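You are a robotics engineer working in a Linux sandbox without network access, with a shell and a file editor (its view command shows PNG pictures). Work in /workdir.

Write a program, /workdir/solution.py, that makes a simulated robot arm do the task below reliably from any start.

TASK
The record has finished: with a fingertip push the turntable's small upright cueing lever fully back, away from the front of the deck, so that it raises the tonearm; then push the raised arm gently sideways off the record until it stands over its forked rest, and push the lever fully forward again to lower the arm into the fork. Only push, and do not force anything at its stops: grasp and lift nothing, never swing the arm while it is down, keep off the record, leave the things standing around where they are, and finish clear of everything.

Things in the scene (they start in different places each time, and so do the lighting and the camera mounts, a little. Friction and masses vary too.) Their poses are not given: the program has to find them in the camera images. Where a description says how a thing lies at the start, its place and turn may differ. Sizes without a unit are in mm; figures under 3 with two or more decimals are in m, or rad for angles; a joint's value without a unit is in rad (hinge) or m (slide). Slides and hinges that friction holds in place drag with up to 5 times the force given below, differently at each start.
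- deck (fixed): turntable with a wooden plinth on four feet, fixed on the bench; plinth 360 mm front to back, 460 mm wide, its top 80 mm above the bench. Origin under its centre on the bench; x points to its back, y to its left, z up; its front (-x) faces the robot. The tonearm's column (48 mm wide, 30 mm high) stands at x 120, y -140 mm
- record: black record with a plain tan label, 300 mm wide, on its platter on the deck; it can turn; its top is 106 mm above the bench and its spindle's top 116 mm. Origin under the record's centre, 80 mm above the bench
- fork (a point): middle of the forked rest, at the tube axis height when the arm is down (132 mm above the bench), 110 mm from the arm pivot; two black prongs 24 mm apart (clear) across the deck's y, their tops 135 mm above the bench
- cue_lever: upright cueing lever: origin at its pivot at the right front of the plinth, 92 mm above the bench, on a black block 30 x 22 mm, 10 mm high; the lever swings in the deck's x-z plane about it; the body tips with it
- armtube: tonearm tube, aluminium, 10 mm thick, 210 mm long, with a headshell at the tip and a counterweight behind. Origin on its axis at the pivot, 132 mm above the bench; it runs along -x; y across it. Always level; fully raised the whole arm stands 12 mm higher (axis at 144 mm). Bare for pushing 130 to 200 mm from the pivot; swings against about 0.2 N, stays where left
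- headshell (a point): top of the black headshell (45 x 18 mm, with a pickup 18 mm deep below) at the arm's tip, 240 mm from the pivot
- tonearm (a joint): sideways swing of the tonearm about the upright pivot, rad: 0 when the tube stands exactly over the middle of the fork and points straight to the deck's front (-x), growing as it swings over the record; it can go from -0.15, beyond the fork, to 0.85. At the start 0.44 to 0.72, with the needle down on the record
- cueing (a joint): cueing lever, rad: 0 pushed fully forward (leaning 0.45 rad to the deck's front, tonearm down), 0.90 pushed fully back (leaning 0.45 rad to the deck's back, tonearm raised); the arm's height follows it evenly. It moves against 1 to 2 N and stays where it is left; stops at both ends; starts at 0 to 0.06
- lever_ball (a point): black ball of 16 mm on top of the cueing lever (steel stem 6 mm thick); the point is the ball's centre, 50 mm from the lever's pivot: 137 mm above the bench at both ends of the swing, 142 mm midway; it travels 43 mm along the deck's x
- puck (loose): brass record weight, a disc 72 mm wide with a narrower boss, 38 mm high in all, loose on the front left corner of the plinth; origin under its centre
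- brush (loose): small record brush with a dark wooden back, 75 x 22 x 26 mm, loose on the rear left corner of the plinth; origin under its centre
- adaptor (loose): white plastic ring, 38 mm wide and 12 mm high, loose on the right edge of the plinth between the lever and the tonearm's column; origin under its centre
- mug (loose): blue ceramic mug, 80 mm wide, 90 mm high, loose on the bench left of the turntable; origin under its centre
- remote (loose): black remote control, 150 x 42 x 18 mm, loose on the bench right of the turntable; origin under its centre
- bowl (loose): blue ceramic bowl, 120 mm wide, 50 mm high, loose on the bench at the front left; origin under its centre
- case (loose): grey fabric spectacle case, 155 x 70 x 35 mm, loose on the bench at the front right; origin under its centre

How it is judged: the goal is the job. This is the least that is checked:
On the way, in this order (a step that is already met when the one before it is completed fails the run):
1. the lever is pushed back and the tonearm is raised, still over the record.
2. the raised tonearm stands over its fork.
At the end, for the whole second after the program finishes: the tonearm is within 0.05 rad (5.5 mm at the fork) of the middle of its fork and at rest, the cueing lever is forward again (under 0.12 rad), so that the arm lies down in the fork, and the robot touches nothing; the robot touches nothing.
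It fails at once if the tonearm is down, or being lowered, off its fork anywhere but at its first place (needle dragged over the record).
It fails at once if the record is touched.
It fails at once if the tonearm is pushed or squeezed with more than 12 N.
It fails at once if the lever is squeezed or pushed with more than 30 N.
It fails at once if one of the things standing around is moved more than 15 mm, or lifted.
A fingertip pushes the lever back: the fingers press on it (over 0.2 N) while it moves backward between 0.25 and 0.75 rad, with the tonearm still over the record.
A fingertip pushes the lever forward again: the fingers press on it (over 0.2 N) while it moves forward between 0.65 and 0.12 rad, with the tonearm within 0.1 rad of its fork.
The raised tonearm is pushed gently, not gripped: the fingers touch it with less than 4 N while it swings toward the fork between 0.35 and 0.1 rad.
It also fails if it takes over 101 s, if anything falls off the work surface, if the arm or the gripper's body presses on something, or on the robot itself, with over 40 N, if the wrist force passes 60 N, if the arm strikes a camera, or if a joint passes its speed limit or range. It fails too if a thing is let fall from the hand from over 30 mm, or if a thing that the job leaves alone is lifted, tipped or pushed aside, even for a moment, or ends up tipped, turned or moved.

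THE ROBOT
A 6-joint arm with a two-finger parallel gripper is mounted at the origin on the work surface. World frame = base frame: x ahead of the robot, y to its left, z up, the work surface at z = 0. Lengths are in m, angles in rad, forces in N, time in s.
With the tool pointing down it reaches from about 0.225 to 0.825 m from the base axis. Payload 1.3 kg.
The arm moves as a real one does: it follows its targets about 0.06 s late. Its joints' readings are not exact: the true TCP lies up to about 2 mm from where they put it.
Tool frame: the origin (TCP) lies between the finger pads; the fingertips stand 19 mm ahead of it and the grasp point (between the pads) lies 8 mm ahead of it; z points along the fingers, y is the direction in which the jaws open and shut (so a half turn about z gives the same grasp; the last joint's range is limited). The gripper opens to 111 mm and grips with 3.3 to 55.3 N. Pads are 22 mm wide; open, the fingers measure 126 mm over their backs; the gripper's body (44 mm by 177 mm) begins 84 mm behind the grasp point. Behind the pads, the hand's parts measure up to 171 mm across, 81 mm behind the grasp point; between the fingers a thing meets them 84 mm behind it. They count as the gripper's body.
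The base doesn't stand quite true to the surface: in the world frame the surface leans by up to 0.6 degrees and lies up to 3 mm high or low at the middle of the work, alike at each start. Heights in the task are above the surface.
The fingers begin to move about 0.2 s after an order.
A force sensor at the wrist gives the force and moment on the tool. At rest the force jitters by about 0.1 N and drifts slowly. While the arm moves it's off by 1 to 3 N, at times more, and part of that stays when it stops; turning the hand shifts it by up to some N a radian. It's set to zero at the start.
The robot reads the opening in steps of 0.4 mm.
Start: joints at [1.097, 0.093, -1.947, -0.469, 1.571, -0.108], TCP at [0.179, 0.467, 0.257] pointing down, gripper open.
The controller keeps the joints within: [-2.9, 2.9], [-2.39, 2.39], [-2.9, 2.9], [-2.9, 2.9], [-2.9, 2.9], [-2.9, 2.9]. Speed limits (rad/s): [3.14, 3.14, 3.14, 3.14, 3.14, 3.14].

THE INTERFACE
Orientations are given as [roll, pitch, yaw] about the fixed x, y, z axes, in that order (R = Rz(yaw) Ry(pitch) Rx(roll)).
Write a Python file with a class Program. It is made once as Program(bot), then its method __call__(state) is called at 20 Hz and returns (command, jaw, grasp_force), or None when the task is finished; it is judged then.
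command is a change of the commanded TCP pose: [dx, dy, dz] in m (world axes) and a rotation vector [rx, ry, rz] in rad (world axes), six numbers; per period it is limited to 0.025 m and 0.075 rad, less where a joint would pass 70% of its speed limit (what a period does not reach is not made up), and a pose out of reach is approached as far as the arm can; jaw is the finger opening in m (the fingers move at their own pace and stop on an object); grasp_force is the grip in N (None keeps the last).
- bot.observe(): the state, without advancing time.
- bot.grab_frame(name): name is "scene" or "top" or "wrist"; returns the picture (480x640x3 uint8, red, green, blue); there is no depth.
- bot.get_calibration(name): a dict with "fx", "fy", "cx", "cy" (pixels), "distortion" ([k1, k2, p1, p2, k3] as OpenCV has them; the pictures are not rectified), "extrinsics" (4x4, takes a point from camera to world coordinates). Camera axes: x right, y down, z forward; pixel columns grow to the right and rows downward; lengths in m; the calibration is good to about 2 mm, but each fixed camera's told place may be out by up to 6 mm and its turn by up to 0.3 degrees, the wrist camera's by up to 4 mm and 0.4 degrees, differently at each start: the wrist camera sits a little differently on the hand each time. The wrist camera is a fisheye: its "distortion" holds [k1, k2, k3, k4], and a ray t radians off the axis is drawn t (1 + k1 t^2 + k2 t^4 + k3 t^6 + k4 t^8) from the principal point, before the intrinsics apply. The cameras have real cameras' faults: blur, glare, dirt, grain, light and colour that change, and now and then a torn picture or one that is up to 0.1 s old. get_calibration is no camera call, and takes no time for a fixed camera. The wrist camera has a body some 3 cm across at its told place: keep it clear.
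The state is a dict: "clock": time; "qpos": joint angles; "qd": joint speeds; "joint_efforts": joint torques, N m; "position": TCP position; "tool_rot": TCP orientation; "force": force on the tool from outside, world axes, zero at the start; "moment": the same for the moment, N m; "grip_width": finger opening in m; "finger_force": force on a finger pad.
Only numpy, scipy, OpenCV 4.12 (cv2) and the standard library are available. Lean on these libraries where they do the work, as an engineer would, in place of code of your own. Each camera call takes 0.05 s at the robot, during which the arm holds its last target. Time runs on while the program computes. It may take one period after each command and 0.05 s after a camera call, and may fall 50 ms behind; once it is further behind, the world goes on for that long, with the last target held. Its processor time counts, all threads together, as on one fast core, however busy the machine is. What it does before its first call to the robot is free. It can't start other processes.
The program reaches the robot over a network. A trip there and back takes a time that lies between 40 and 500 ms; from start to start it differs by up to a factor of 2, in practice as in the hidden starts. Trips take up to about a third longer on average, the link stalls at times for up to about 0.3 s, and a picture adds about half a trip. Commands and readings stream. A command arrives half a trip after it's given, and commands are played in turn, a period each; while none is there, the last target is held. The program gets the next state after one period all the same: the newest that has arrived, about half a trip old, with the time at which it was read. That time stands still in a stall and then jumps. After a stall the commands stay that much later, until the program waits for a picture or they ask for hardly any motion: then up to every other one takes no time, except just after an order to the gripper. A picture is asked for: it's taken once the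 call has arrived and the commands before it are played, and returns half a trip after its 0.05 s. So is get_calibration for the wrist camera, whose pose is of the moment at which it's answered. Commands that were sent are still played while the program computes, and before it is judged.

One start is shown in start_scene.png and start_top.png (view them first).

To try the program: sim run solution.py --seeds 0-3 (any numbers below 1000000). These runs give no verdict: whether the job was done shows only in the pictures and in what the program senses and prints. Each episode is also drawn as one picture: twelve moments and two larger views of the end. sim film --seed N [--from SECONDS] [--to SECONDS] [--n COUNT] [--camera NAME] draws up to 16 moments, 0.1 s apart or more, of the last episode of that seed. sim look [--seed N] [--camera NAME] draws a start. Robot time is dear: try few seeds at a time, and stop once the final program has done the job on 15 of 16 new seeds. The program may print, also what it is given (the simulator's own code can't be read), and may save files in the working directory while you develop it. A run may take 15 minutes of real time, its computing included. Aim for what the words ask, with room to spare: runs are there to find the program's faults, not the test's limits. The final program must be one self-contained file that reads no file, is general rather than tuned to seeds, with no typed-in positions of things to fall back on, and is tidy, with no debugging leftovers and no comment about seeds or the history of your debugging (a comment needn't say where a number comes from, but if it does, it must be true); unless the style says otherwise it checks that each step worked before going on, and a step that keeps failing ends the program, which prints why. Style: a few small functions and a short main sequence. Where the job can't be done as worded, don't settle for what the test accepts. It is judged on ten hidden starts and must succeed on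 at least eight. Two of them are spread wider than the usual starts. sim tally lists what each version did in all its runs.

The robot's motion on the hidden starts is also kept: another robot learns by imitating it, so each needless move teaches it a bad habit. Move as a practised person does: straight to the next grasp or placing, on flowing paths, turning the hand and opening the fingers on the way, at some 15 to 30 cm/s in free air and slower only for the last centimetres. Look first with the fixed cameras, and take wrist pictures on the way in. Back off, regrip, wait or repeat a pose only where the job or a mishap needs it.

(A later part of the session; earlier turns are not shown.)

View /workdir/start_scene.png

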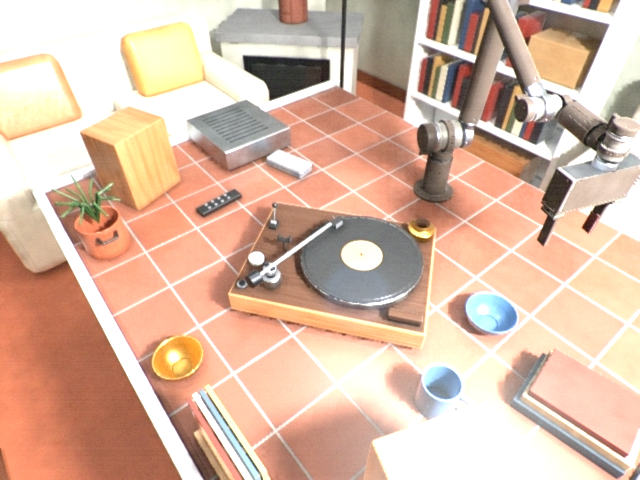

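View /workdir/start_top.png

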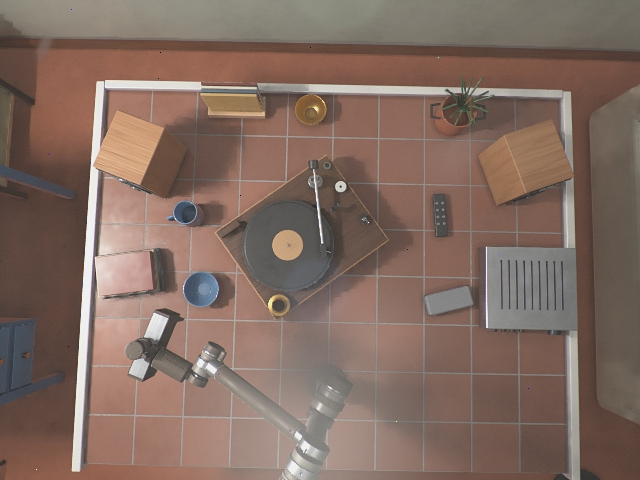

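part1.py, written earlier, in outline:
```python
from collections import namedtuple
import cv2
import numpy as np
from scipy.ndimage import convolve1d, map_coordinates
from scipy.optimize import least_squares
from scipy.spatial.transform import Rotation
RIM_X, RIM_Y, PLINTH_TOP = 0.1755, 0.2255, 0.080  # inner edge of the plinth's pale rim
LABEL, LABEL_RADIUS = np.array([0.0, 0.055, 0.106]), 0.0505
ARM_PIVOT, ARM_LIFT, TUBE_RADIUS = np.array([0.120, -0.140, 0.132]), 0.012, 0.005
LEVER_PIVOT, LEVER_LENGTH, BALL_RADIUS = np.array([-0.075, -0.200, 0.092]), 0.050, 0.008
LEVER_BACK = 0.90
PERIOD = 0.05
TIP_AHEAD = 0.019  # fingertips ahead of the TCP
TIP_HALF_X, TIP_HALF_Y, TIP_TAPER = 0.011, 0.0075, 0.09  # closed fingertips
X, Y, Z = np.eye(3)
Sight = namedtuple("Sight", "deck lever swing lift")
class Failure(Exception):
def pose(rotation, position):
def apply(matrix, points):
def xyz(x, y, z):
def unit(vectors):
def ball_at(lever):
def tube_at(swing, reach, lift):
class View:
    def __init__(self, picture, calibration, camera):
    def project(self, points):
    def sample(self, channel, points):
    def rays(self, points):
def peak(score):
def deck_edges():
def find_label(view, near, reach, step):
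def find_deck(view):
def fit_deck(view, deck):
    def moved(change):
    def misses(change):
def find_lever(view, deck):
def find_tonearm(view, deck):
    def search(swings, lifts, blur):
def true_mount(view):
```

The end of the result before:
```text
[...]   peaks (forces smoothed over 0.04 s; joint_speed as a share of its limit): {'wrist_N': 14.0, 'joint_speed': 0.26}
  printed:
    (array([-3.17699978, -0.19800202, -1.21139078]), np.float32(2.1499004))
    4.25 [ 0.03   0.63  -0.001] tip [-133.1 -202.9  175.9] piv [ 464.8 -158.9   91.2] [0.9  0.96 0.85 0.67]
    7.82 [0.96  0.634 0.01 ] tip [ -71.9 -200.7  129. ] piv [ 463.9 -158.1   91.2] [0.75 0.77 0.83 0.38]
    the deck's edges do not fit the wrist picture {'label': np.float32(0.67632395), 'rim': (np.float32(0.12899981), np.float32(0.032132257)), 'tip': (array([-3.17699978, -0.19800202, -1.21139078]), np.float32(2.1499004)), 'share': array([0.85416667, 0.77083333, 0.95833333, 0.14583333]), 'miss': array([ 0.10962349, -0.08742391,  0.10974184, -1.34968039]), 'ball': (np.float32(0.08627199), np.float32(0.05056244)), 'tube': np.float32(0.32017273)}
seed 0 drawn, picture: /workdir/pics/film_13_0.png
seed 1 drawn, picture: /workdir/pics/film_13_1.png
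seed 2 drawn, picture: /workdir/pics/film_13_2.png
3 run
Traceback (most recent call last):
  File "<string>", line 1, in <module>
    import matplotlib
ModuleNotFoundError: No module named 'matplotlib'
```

```bash
cd /workdir; cat > v6.py <<'E'
from part1 import *; import pickle,glob,sys
np.set_printoptions(precision=1,suppress=True,linewidth=200)
S,L=pickle.load(open(glob.glob('data/r_%s*'%sys.argv[1])[0],'rb'))
D=S[1]['deck']; Di=np.linalg.inv(D)
for st,t,_ in L[::int(sys.argv[4])]:
    if float(sys.argv[2])<st['clock']<float(sys.argv[3]):
        tip=st['position']+Rotation.from_euler('xyz',st['tool_rot']).apply(.019*Z)
        print('%.2f'%st['clock'],apply(Di,t)*1e3,apply(Di,tip)*1e3,Di[:3,:3]@st['force'],'%.1f'%st['finger_force'])
E
python3 v6.py 0.335 3.3 14 2; python3 v6.py 0.328 4.8 8.6 2
cat > v7.py <<'E'
import pickle,glob,cv2,numpy as np
cv2.imwrite('pics/w.png',np.vstack([np.hstack([s['img'] for s in pickle.load(open(f,'rb'))[0]]) for f in sorted(glob.glob('data/r_*'))])[...,::-1])
E
python3 v7.py
```

View /workdir/pics/w.png

```text
3.32 [-138.3 -197.   175.6] [-158.7 -169.5  177.8] [ 3.6 -3.4 -0.9] 0.0
3.40 [-137.1 -199.1  175.4] [-152.1 -182.9  176.7] [ 1.2 -2.3 -0.1] 0.0
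3.51 [-136.8 -199.5  175.4] [-144.8 -194.3  176.2] [ 2.1 -1.8 -1.5] 0.0
3.61 [-136.8 -199.6  175.4] [-140.4 -198.3  175.9] [ 1.6 -1.4 -1.9] 0.0
3.71 [-136.8 -199.6  175.4] [-138.6 -199.9  175.7] [ 1.7 -1.8 -0.9] 0.0
3.81 [-136.8 -199.6  175.2] [-137.8 -199.9  175.7] [ 1.7 -1.5 -1.1] 0.0
4.46 [-136.2 -199.6  173. ] [-137.  -199.8  175.8] [ 1.6 -1.4 -0.8] 0.0
4.56 [-134.5 -199.7  165.7] [-137.  -199.8  175.8] [ 1.7 -1.3 -0.9] 0.0
4.67 [-131.4 -199.8  153.5] [-136.6 -199.9  175.7] [ 1.6 -1.7 -1. ] 0.0
4.77 [-127.7 -199.9  141. ] [-134.3 -200.7  174.6] [ 1.1 -2.3 -0.3] 0.0
4.87 [-123.5 -200.   133. ] [-130.2 -202.1  168.7] [ 2.2 -1.9  0.3] 0.0
4.96 [-118.8 -200.   130.3] [-128.  -202.5  156.8] [ 1.7 -1.5 -0.2] 0.0
5.07 [-113.8 -200.   130. ] [-124.4 -202.7  143. ] [ 2.2 -2.1 -2.3] 0.0
5.17 [-108.8 -200.   130. ] [-120.2 -202.7  134.8] [ 1.9 -3.1 -1. ] 0.0
5.26 [-103.8 -200.   130. ] [-119.6 -201.2  130.1] [ 1.8 -2.1 -0.8] 0.0
5.37 [ -98.8 -200.   130. ] [-115.5 -200.5  128.8] [-2.4 -0.7  2.5] 1.8
5.47 [ -93.8 -200.   130. ] [-109.  -201.   130.5] [-2.4 -1.5  3. ] 1.8
5.57 [ -88.8 -200.   130. ] [-103.2 -201.   131. ] [-1.4 -2.1  2.7] 1.4
5.67 [ -83.9 -200.   130. ] [ -98.1 -200.9  130.9] [-0.2 -1.7  2.3] 1.2
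5.77 [ -79.8 -200.   130. ] [ -93.4 -200.7  130.4] [ 0.5 -2.3  0.4] 1.0
5.86 [ -77.2 -200.   130. ] [ -88.7 -200.6  130.4] [-0.1 -2.5  0.9] 1.0
5.97 [ -75.9 -200.   130. ] [ -83.7 -200.6  130.2] [ 0.7 -2.4  1. ] 1.0
6.08 [ -75.1 -200.   130. ] [ -79.9 -200.5  129.8] [-0.2 -2.1 -0.6] 1.0
6.17 [ -74.3 -200.   130. ] [ -78.1 -200.4  129.5] [-0.4 -2.8 -1.2] 1.1
6.26 [ -73.5 -200.   130. ] [ -77.1 -200.4  129.4] [-0.4 -3.1 -1.9] 1.1
6.36 [ -72.7 -200.   130. ] [ -76.4 -200.4  129.3] [-0.4 -2.9 -2.6] 1.2
6.47 [ -71.9 -200.   130. ] [ -75.7 -200.3  129.2] [-0.9 -3.2 -2.9] 1.3
6.57 [ -71.1 -200.   130. ] [ -74.9 -200.2  129.2] [-1.7 -3.3 -3.1] 1.8
6.66 [ -70.3 -200.   130. ] [ -74.7 -200.2  129.1] [-3.9 -2.4 -1.4] 3.0
6.77 [ -69.7 -200.   130. ] [ -74.4 -200.3  129. ] [-6.8 -2.1  0.5] 4.3
6.87 [ -69.3 -200.   130. ] [ -74.2 -200.3  128.9] [-9.3 -1.6  2.7] 5.6
6.97 [ -69.3 -200.   130. ] [ -74.1 -200.3  128.8] [-11.8  -1.3   4.6] 6.7
7.07 [ -69.3 -200.   130. ] [ -73.9 -200.3  128.7] [-13.3  -1.1   5.7] 7.2
7.17 [ -69.3 -200.   130. ] [ -73.8 -200.3  128.7] [-14.   -0.8   6.6] 7.8
7.27 [ -69.3 -200.   130. ] [ -73.8 -200.3  128.7] [-14.2  -0.9   6.5] 7.8
7.36 [ -69.3 -200.   130. ] [ -73.8 -200.3  128.7] [-14.1  -0.9   6.5] 7.8
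7.47 [ -69.3 -200.   130. ] [ -73.8 -200.3  128.7] [-14.1  -0.9   6.5] 7.8
7.57 [ -69.4 -200.   130. ] [ -73.8 -200.3  128.7] [-14.1  -0.9   6.5] 7.8
7.98 [ -71.3 -200.   130.4] [ -73.8 -200.3  128.7] [-14.   -0.9   6.5] 7.8
8.07 [ -75.5 -199.9  133.6] [ -73.8 -200.3  128.7] [-14.   -0.8   6.5] 7.8
8.18 [ -79.4 -199.8  142.3] [ -73.8 -200.3  128.7] [-14.   -0.9   6.5] 7.8
8.28 [ -80.7 -199.   155.2] [ -74.  -200.3  128.9] [-10.8  -1.6   2.7] 6.6
8.38 [ -78.5 -193.5  166.8] [ -74.8 -199.   131.7] [-1.5 -4.2 -4.6] 1.6
8.48 [ -72.4 -179.   173.1] [ -76.2 -195.3  143.8] [ 1.3 -1.8  0.2] 0.0
8.59 [ -63.  -156.8  174.7] [ -77.5 -194.4  157.5] [ 1.5 -1.7 -1.3] 0.0
8.68 [ -52.6 -132.1  174.7] [ -75. -190.  167.] [ 1.6 -3.2 -1.2] 0.0
8.78 [ -42.1 -107.2  174.7] [ -68.6 -174.9  173.2] [ 4.  -1.9 -0.9] 0.0
8.88 [-31.6 -82.4 174.6] [ -58.8 -152.1  178. ] [ 1.6 -1.8 -0.6] 0.0
8.97 [-21.7 -59.  173.7] [ -49.9 -129.1  178.2] [ 1.6 -2.9  0.9] 0.0
9.07 [-14.6 -42.2 168.8] [ -39.6 -103.9  178.3] [ 1.5 -2.6  0.2] 0.0
9.18 [-11.5 -34.9 158.3] [-28.4 -76.8 178.2] [ 2.1 -2.  -0.4] 0.0
9.28 [-11.1 -34.  145.4] [-18.7 -53.  177.2] [ 2.5 -1.7 -0.3] 0.0
9.38 [-12.  -35.7 136. ] [-13.8 -30.5 171.1] [ 1.8 -1.3  0.9] 0.0
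9.45 [-13.8 -39.  132.2] [-11.5 -27.4 163.9] [ 1.1 -1.2 -0.2] 0.0
9.57 [-16.1 -43.2 131.6] [ -6.8 -29.9 150.9] [ 2.8 -1.4 -0.7] 0.0
9.68 [-18.6 -47.5 131.6] [ -8.2 -32.5 142.5] [ 2.2 -1.9  0.4] 0.0
9.78 [-21.2 -51.8 131.6] [-10.9 -34.5 136.4] [ 1.7 -1.1 -1.3] 0.0
9.88 [-23.8 -56.1 131.6] [-14.  -38.5 132.8] [ 1.8 -1.7 -0.1] 0.0
9.98 [-26.2 -60.4 131.6] [-18.  -44.7 128.9] [ 0.5 -1.2 -1.7] 0.0
10.07 [-28.5 -64.9 131.6] [-20.4 -49.9 128.9] [ 1.6 -0.6 -0.9] 0.0
10.17 [-30.7 -69.4 131.6] [-22.5 -54.  130. ] [ 1.7 -0.5 -1. ] 0.2
10.28 [-32.7 -73.9 131.6] [-25.6 -59.2 131. ] [ 1.8 -1.9 -1.1] 0.2
10.38 [-34.6 -78.5 131.6] [-27.7 -63.3 131.5] [ 2.  -1.5 -1.1] 0.2
10.48 [-36.4 -83.2 131.6] [-30.1 -68.1 131.9] [ 2.6 -1.  -0.8] 0.2
10.58 [-38.  -87.9 131.6] [-32.2 -72.7 132.2] [ 2.1 -1.3 -0.3] 0.2
10.68 [-39.5 -92.7 131.7] [-34.  -76.9 132.3] [ 2.6 -1.5  0.1] 0.2
10.78 [-40.8 -97.5 131.7] [-35.9 -82.  132.3] [ 1.4 -1.9 -0.5] 0.2
10.88 [ -42.  -102.4  131.7] [-37.6 -86.7 132.3] [ 2.1 -1.3 -0.2] 0.2
10.97 [ -43.  -107.3  131.7] [-38.9 -90.7 132.3] [ 2.5 -0.8 -1. ] 0.2
11.07 [ -43.9 -112.2  131.7] [-40.4 -95.8 132.3] [ 2.1 -1.1 -1.2] 0.2
11.18 [ -44.6 -117.1  131.7] [ -41.7 -101.   132.3] [ 1.5 -1.  -1.3] 0.2
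11.29 [ -45.2 -121.7  131.7] [ -42.9 -106.4  132.3] [ 1.6 -1.6 -0.6] 0.2
11.38 [ -45.6 -124.8  131.7] [ -43.8 -110.9  132.3] [ 1.9 -1.5 -0.5] 0.2
11.47 [ -45.7 -126.1  131.7] [ -44.7 -115.4  132.1] [ 1.9 -1.1 -1.9] 0.0
11.58 [ -45.7 -126.3  131.7] [ -45.2 -120.4  132.2] [ 1.7 -0.9 -0.7] 0.2
11.68 [ -45.7 -126.3  131.7] [ -45.6 -123.9  132.2] [ 2.1 -1.7 -0.1] 0.2
11.78 [ -45.7 -126.3  131.7] [ -45.8 -126.   132.2] [ 2.4 -1.5 -0.4] 0.2
4.82 [-123.1 -200.2  132.9] [-127.4 -205.   166.5] [ 0.2  0.6 -0.4] 0.0
4.92 [-118.6 -200.   130.2] [-125.8 -204.3  152.9] [-0.7 -1.3 -1.4] 0.0
5.01 [-113.6 -200.   130. ] [-123.6 -203.6  141.6] [-0.6 -1.1 -2.4] 0.0
5.12 [-108.6 -200.   130. ] [-120.1 -202.9  134. ] [-0.1 -1.4 -1.1] 0.0
5.22 [-103.6 -200.   130. ] [-119.4 -200.7  128.8] [-1.  -0.6 -2.1] 0.0
5.31 [ -98.6 -200.   130. ] [-114.4 -200.5  129.2] [-3.8  0.7  0.9] 1.7
5.42 [ -93.6 -200.   130. ] [-107.7 -200.7  130.8] [-5.1  0.7  3.4] 1.9
5.52 [ -88.6 -200.   130. ] [-102.5 -200.6  130.7] [-4.6 -0.5  2.5] 1.5
5.61 [ -83.7 -200.   130. ] [ -97.7 -200.4  130.6] [-3.5  0.1  2.1] 1.3
5.72 [ -79.7 -200.   130. ] [ -92.2 -200.3  130.5] [-2.1 -0.8  2. ] 1.1
5.82 [ -77.1 -200.   130. ] [ -87.1 -200.1  130.5] [-2.4 -0.4  1. ] 1.0
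5.92 [ -75.9 -200.   130. ] [ -82.6 -200.1  130.3] [-2.5 -1.1  0.9] 0.9
6.01 [ -75.1 -200.   130. ] [ -79.6 -200.   129.9] [-2.4 -0.6 -0.2] 0.9
6.12 [ -74.3 -200.   130. ] [ -77.6 -199.9  129.6] [-2.3 -0.4 -0.8] 0.9
6.22 [ -73.5 -200.   130. ] [ -76.7 -199.9  129.4] [-2.2 -0.6 -1.3] 0.9
6.31 [ -72.7 -200.   130. ] [ -76.1 -199.9  129.3] [-2.3 -0.5 -2. ] 1.0
6.41 [ -71.9 -200.   130. ] [ -75.5 -199.9  129.2] [-2.6 -0.8 -2.6] 1.1
6.52 [ -71.1 -200.   130. ] [ -74.7 -199.8  129.1] [-2.9 -0.9 -3.1] 1.2
6.62 [ -70.3 -200.   130. ] [ -73.7 -199.8  129.3] [-3.4 -0.7 -3.3] 1.6
6.71 [ -69.7 -200.   130. ] [ -73.5 -199.8  129.2] [-6.1  0.2 -1.5] 2.9
6.82 [ -69.3 -200.   130. ] [ -73.3 -199.9  129.1] [-8.8  0.8  1. ] 4.3
6.91 [ -69.3 -200.   130. ] [ -73.2 -199.9  129. ] [-11.4   1.    2.8] 5.3
7.02 [ -69.3 -200.   130. ] [ -73.1 -199.9  128.9] [-12.9   1.3   4.1] 6.2
7.12 [ -69.3 -200.   130. ] [ -73.1 -199.9  128.9] [-13.5   1.3   4.5] 6.4
7.20 [ -69.3 -200.   130. ] [ -73.1 -199.9  128.9] [-13.6   1.2   4.5] 6.5
7.31 [ -69.3 -200.   130. ] [ -73.1 -199.9  128.9] [-13.6   1.4   4.6] 6.5
7.42 [ -69.3 -200.   130. ] [ -73.1 -199.9  128.9] [-13.6   1.3   4.4] 6.5
7.52 [ -69.4 -200.   130. ] [ -73.1 -199.9  128.9] [-13.6   1.3   4.5] 6.5
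7.91 [ -71.3 -199.9  130.4] [ -73.1 -199.9  128.9] [-13.7   1.4   4.5] 6.5
8.02 [ -75.6 -199.6  133.5] [ -73.1 -199.9  128.9] [-13.7   1.3   4.5] 6.5
8.12 [ -79.8 -199.3  142.1] [ -73.1 -199.9  128.9] [-13.7   1.4   4.5] 6.5
8.21 [ -81.1 -198.5  154.9] [ -73.1 -199.8  129. ] [-11.1   0.7   1.1] 5.2
8.32 [ -78.8 -193.3  166.7] [ -73.8 -199.1  134.3] [-2.2 -0.7 -2.9] 0.9
8.42 [ -72.2 -179.3  173.1] [ -76.5 -196.5  145.9] [-0.  -0.9 -0.3] 0.0
8.52 [ -62.1 -157.7  174.8] [ -79.1 -196.1  157.3] [-0.9 -1.4 -0.4] 0.0
```

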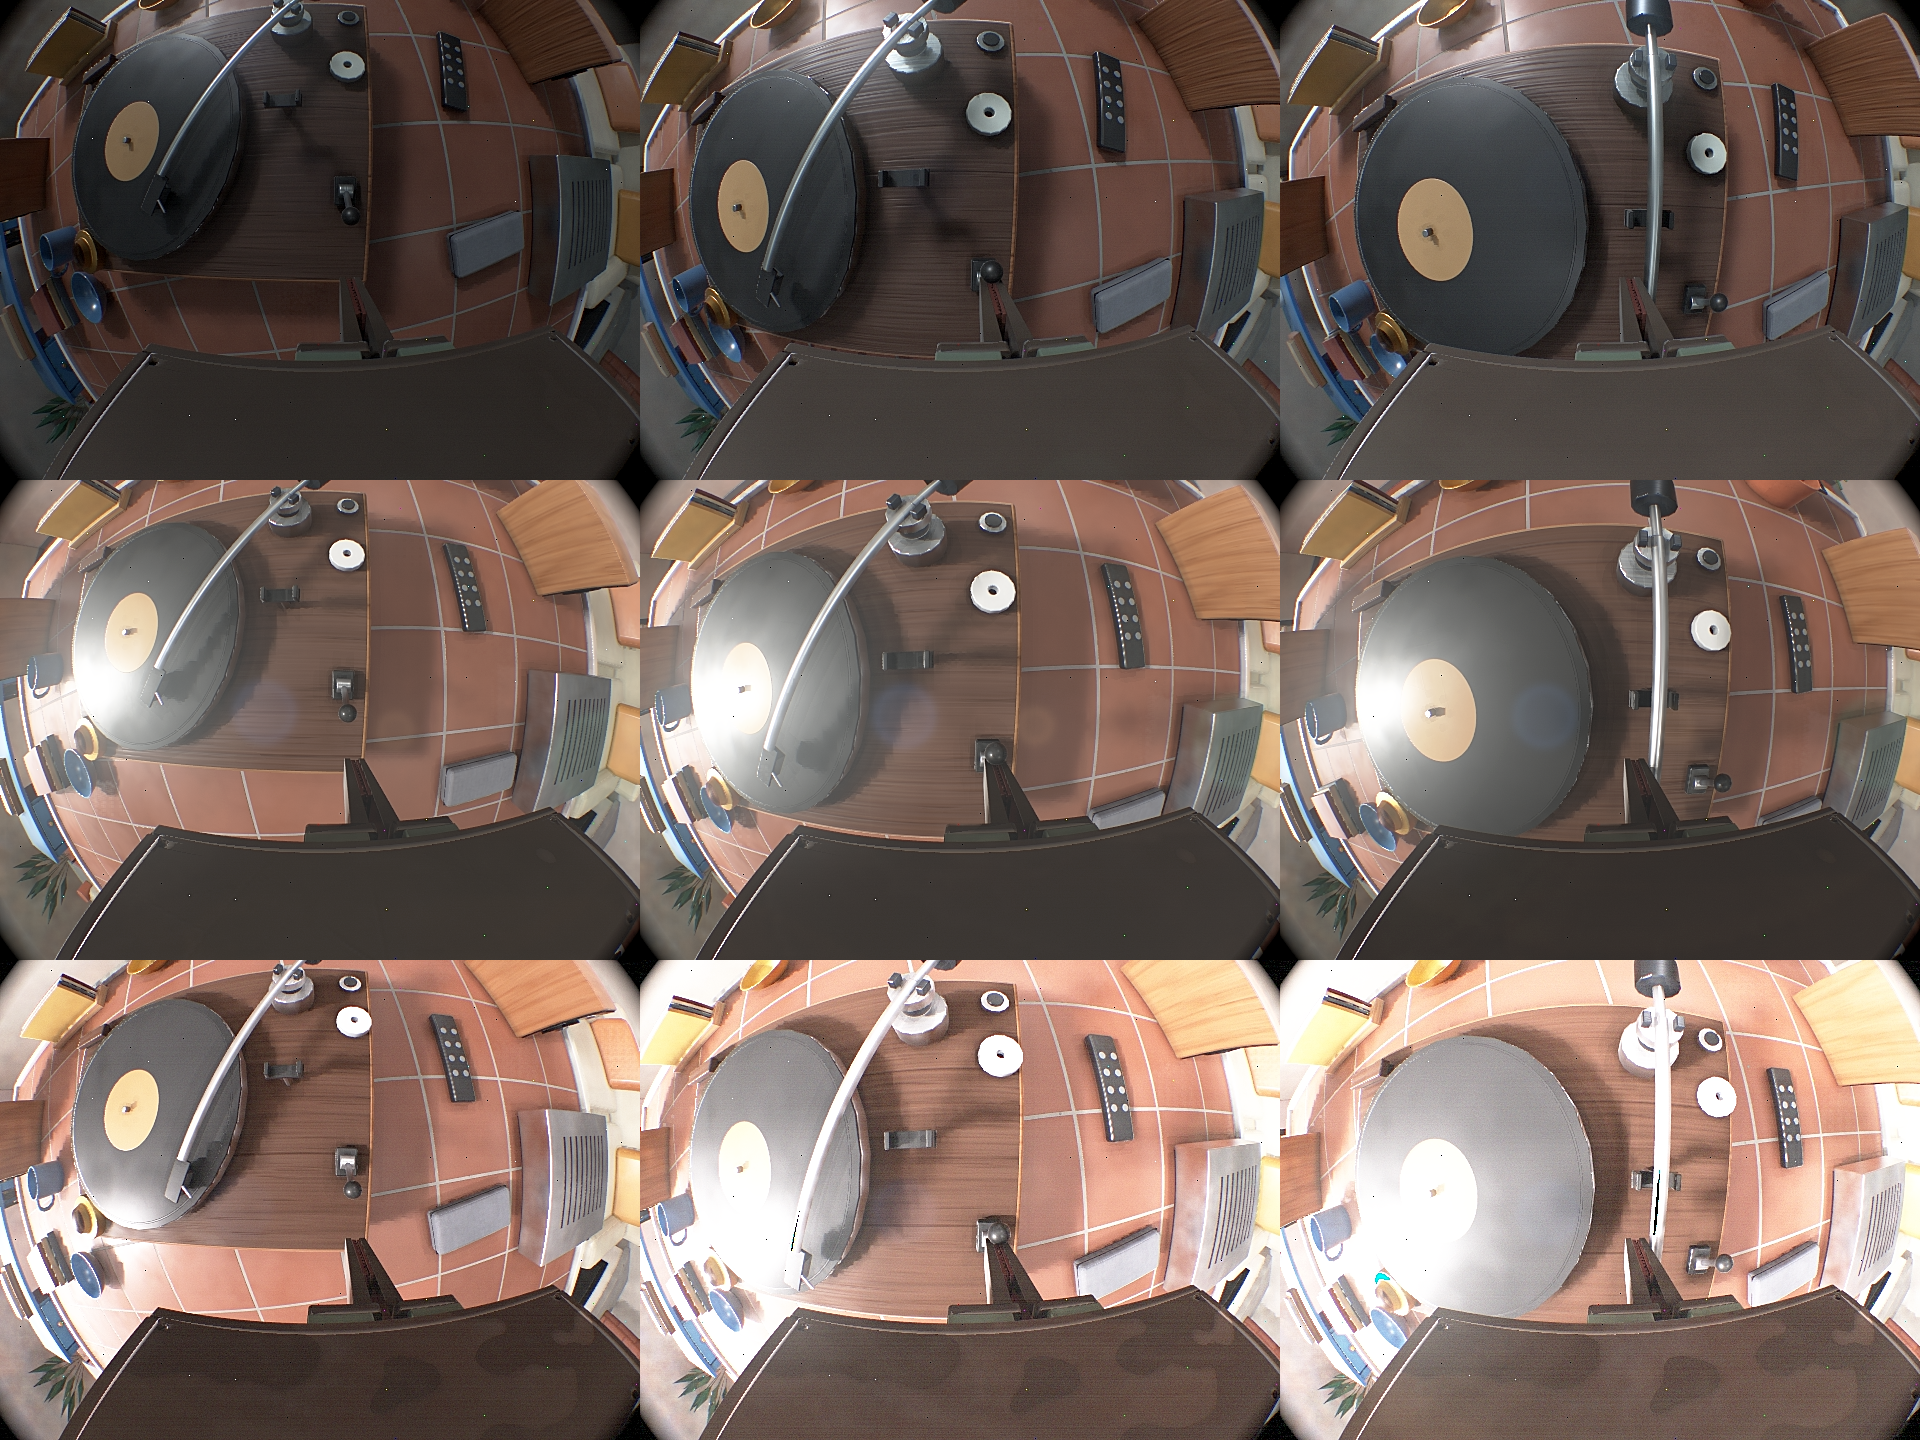

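```bash
cd /workdir; cat > v8.py <<'E'
from part1 import *; import pickle,glob
# open fingers, rectified on the pad planes; closed fingers rectified on the front plane
rows=[]
for side in(-1,1):
  I=[]
  for i in range(8):
    d=pickle.load(open(f'data/start{i}.pkl','rb'))
    told=pose(Rotation.from_rotvec([-0.2084,-0.2072,1.5607]),[0.0747,-0.0249,-0.1461])
    v=View(d['wrist'],d['wrist_cal'],told)
    P=xyz(np.arange(-120,120)*.0002,side*.0555,.035-np.arange(400)[:,None]*.0002)
    im=cv2.remap(d['wrist'],v.project(P).astype('f4'),None,cv2.INTER_CUBIC)[...,::-1]; im=np.clip(im*(110/im.mean()),0,255).astype('u1').copy()
    for x in(65,175):cv2.circle(im,(x,80),2,(0,255,0),-1)
    I.append(im)
  rows.append(np.hstack(I))
I=[]
for f in sorted(glob.glob('data/r_*')):
  for s in pickle.load(open(f,'rb'))[0][:3]:
    m=true_mount(View(s['img'],s['cal'],s['told']));print(DBG['tip']); v=View(s['img'],s['cal'],m)
    P=xyz(.011,np.arange(-120,120)*.0002,.035-np.arange(400)[:,None]*.0002)
    im=cv2.remap(s['img'],v.project(P).astype('f4'),None,cv2.INTER_CUBIC)[...,::-1]; im=np.clip(im*(110/im.mean()),0,255).astype('u1').copy()
    for b in(0,.03):
      for sg in(-1,0,1):cv2.circle(im,(int(120+sg*(.0075+TIP_TAPER*b)/.0002),int(80+b/.0002)),2,(0,255,0),-1)
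    I.append(im)
rows.append(np.hstack(I[:2]+I[3:]))
cv2.imwrite('pics/w.png',np.vstack(rows))
E
python3 v8.py
```

View /workdir/pics/w.png

```text
(array([-2.94813682, -2.97003204, -0.69813967]), np.float32(2.1144218))
(array([-5.1013435 , -1.38601495, -1.78192509]), np.float32(2.2339115))
(array([-2.96866709, -3.36603631, -0.64561231]), np.float32(1.7889404))
(array([-3.17699978, -0.19800202, -1.21139078]), np.float32(2.1499004))
(array([-6.42736291,  1.78201814, -2.7844959 ]), np.float32(2.0573616))
(array([-2.80444275, -0.19800202, -1.06578426]), np.float32(2.0876272))
(array([-4.17148144,  2.17802891, -1.96339824]), np.float32(2.4751668))
(array([-5.6411741 ,  2.57403417, -2.59836542]), np.float32(2.470222))
(array([-2.41134413,  0.19800263, -0.97273556]), np.float32(2.2917414))
```

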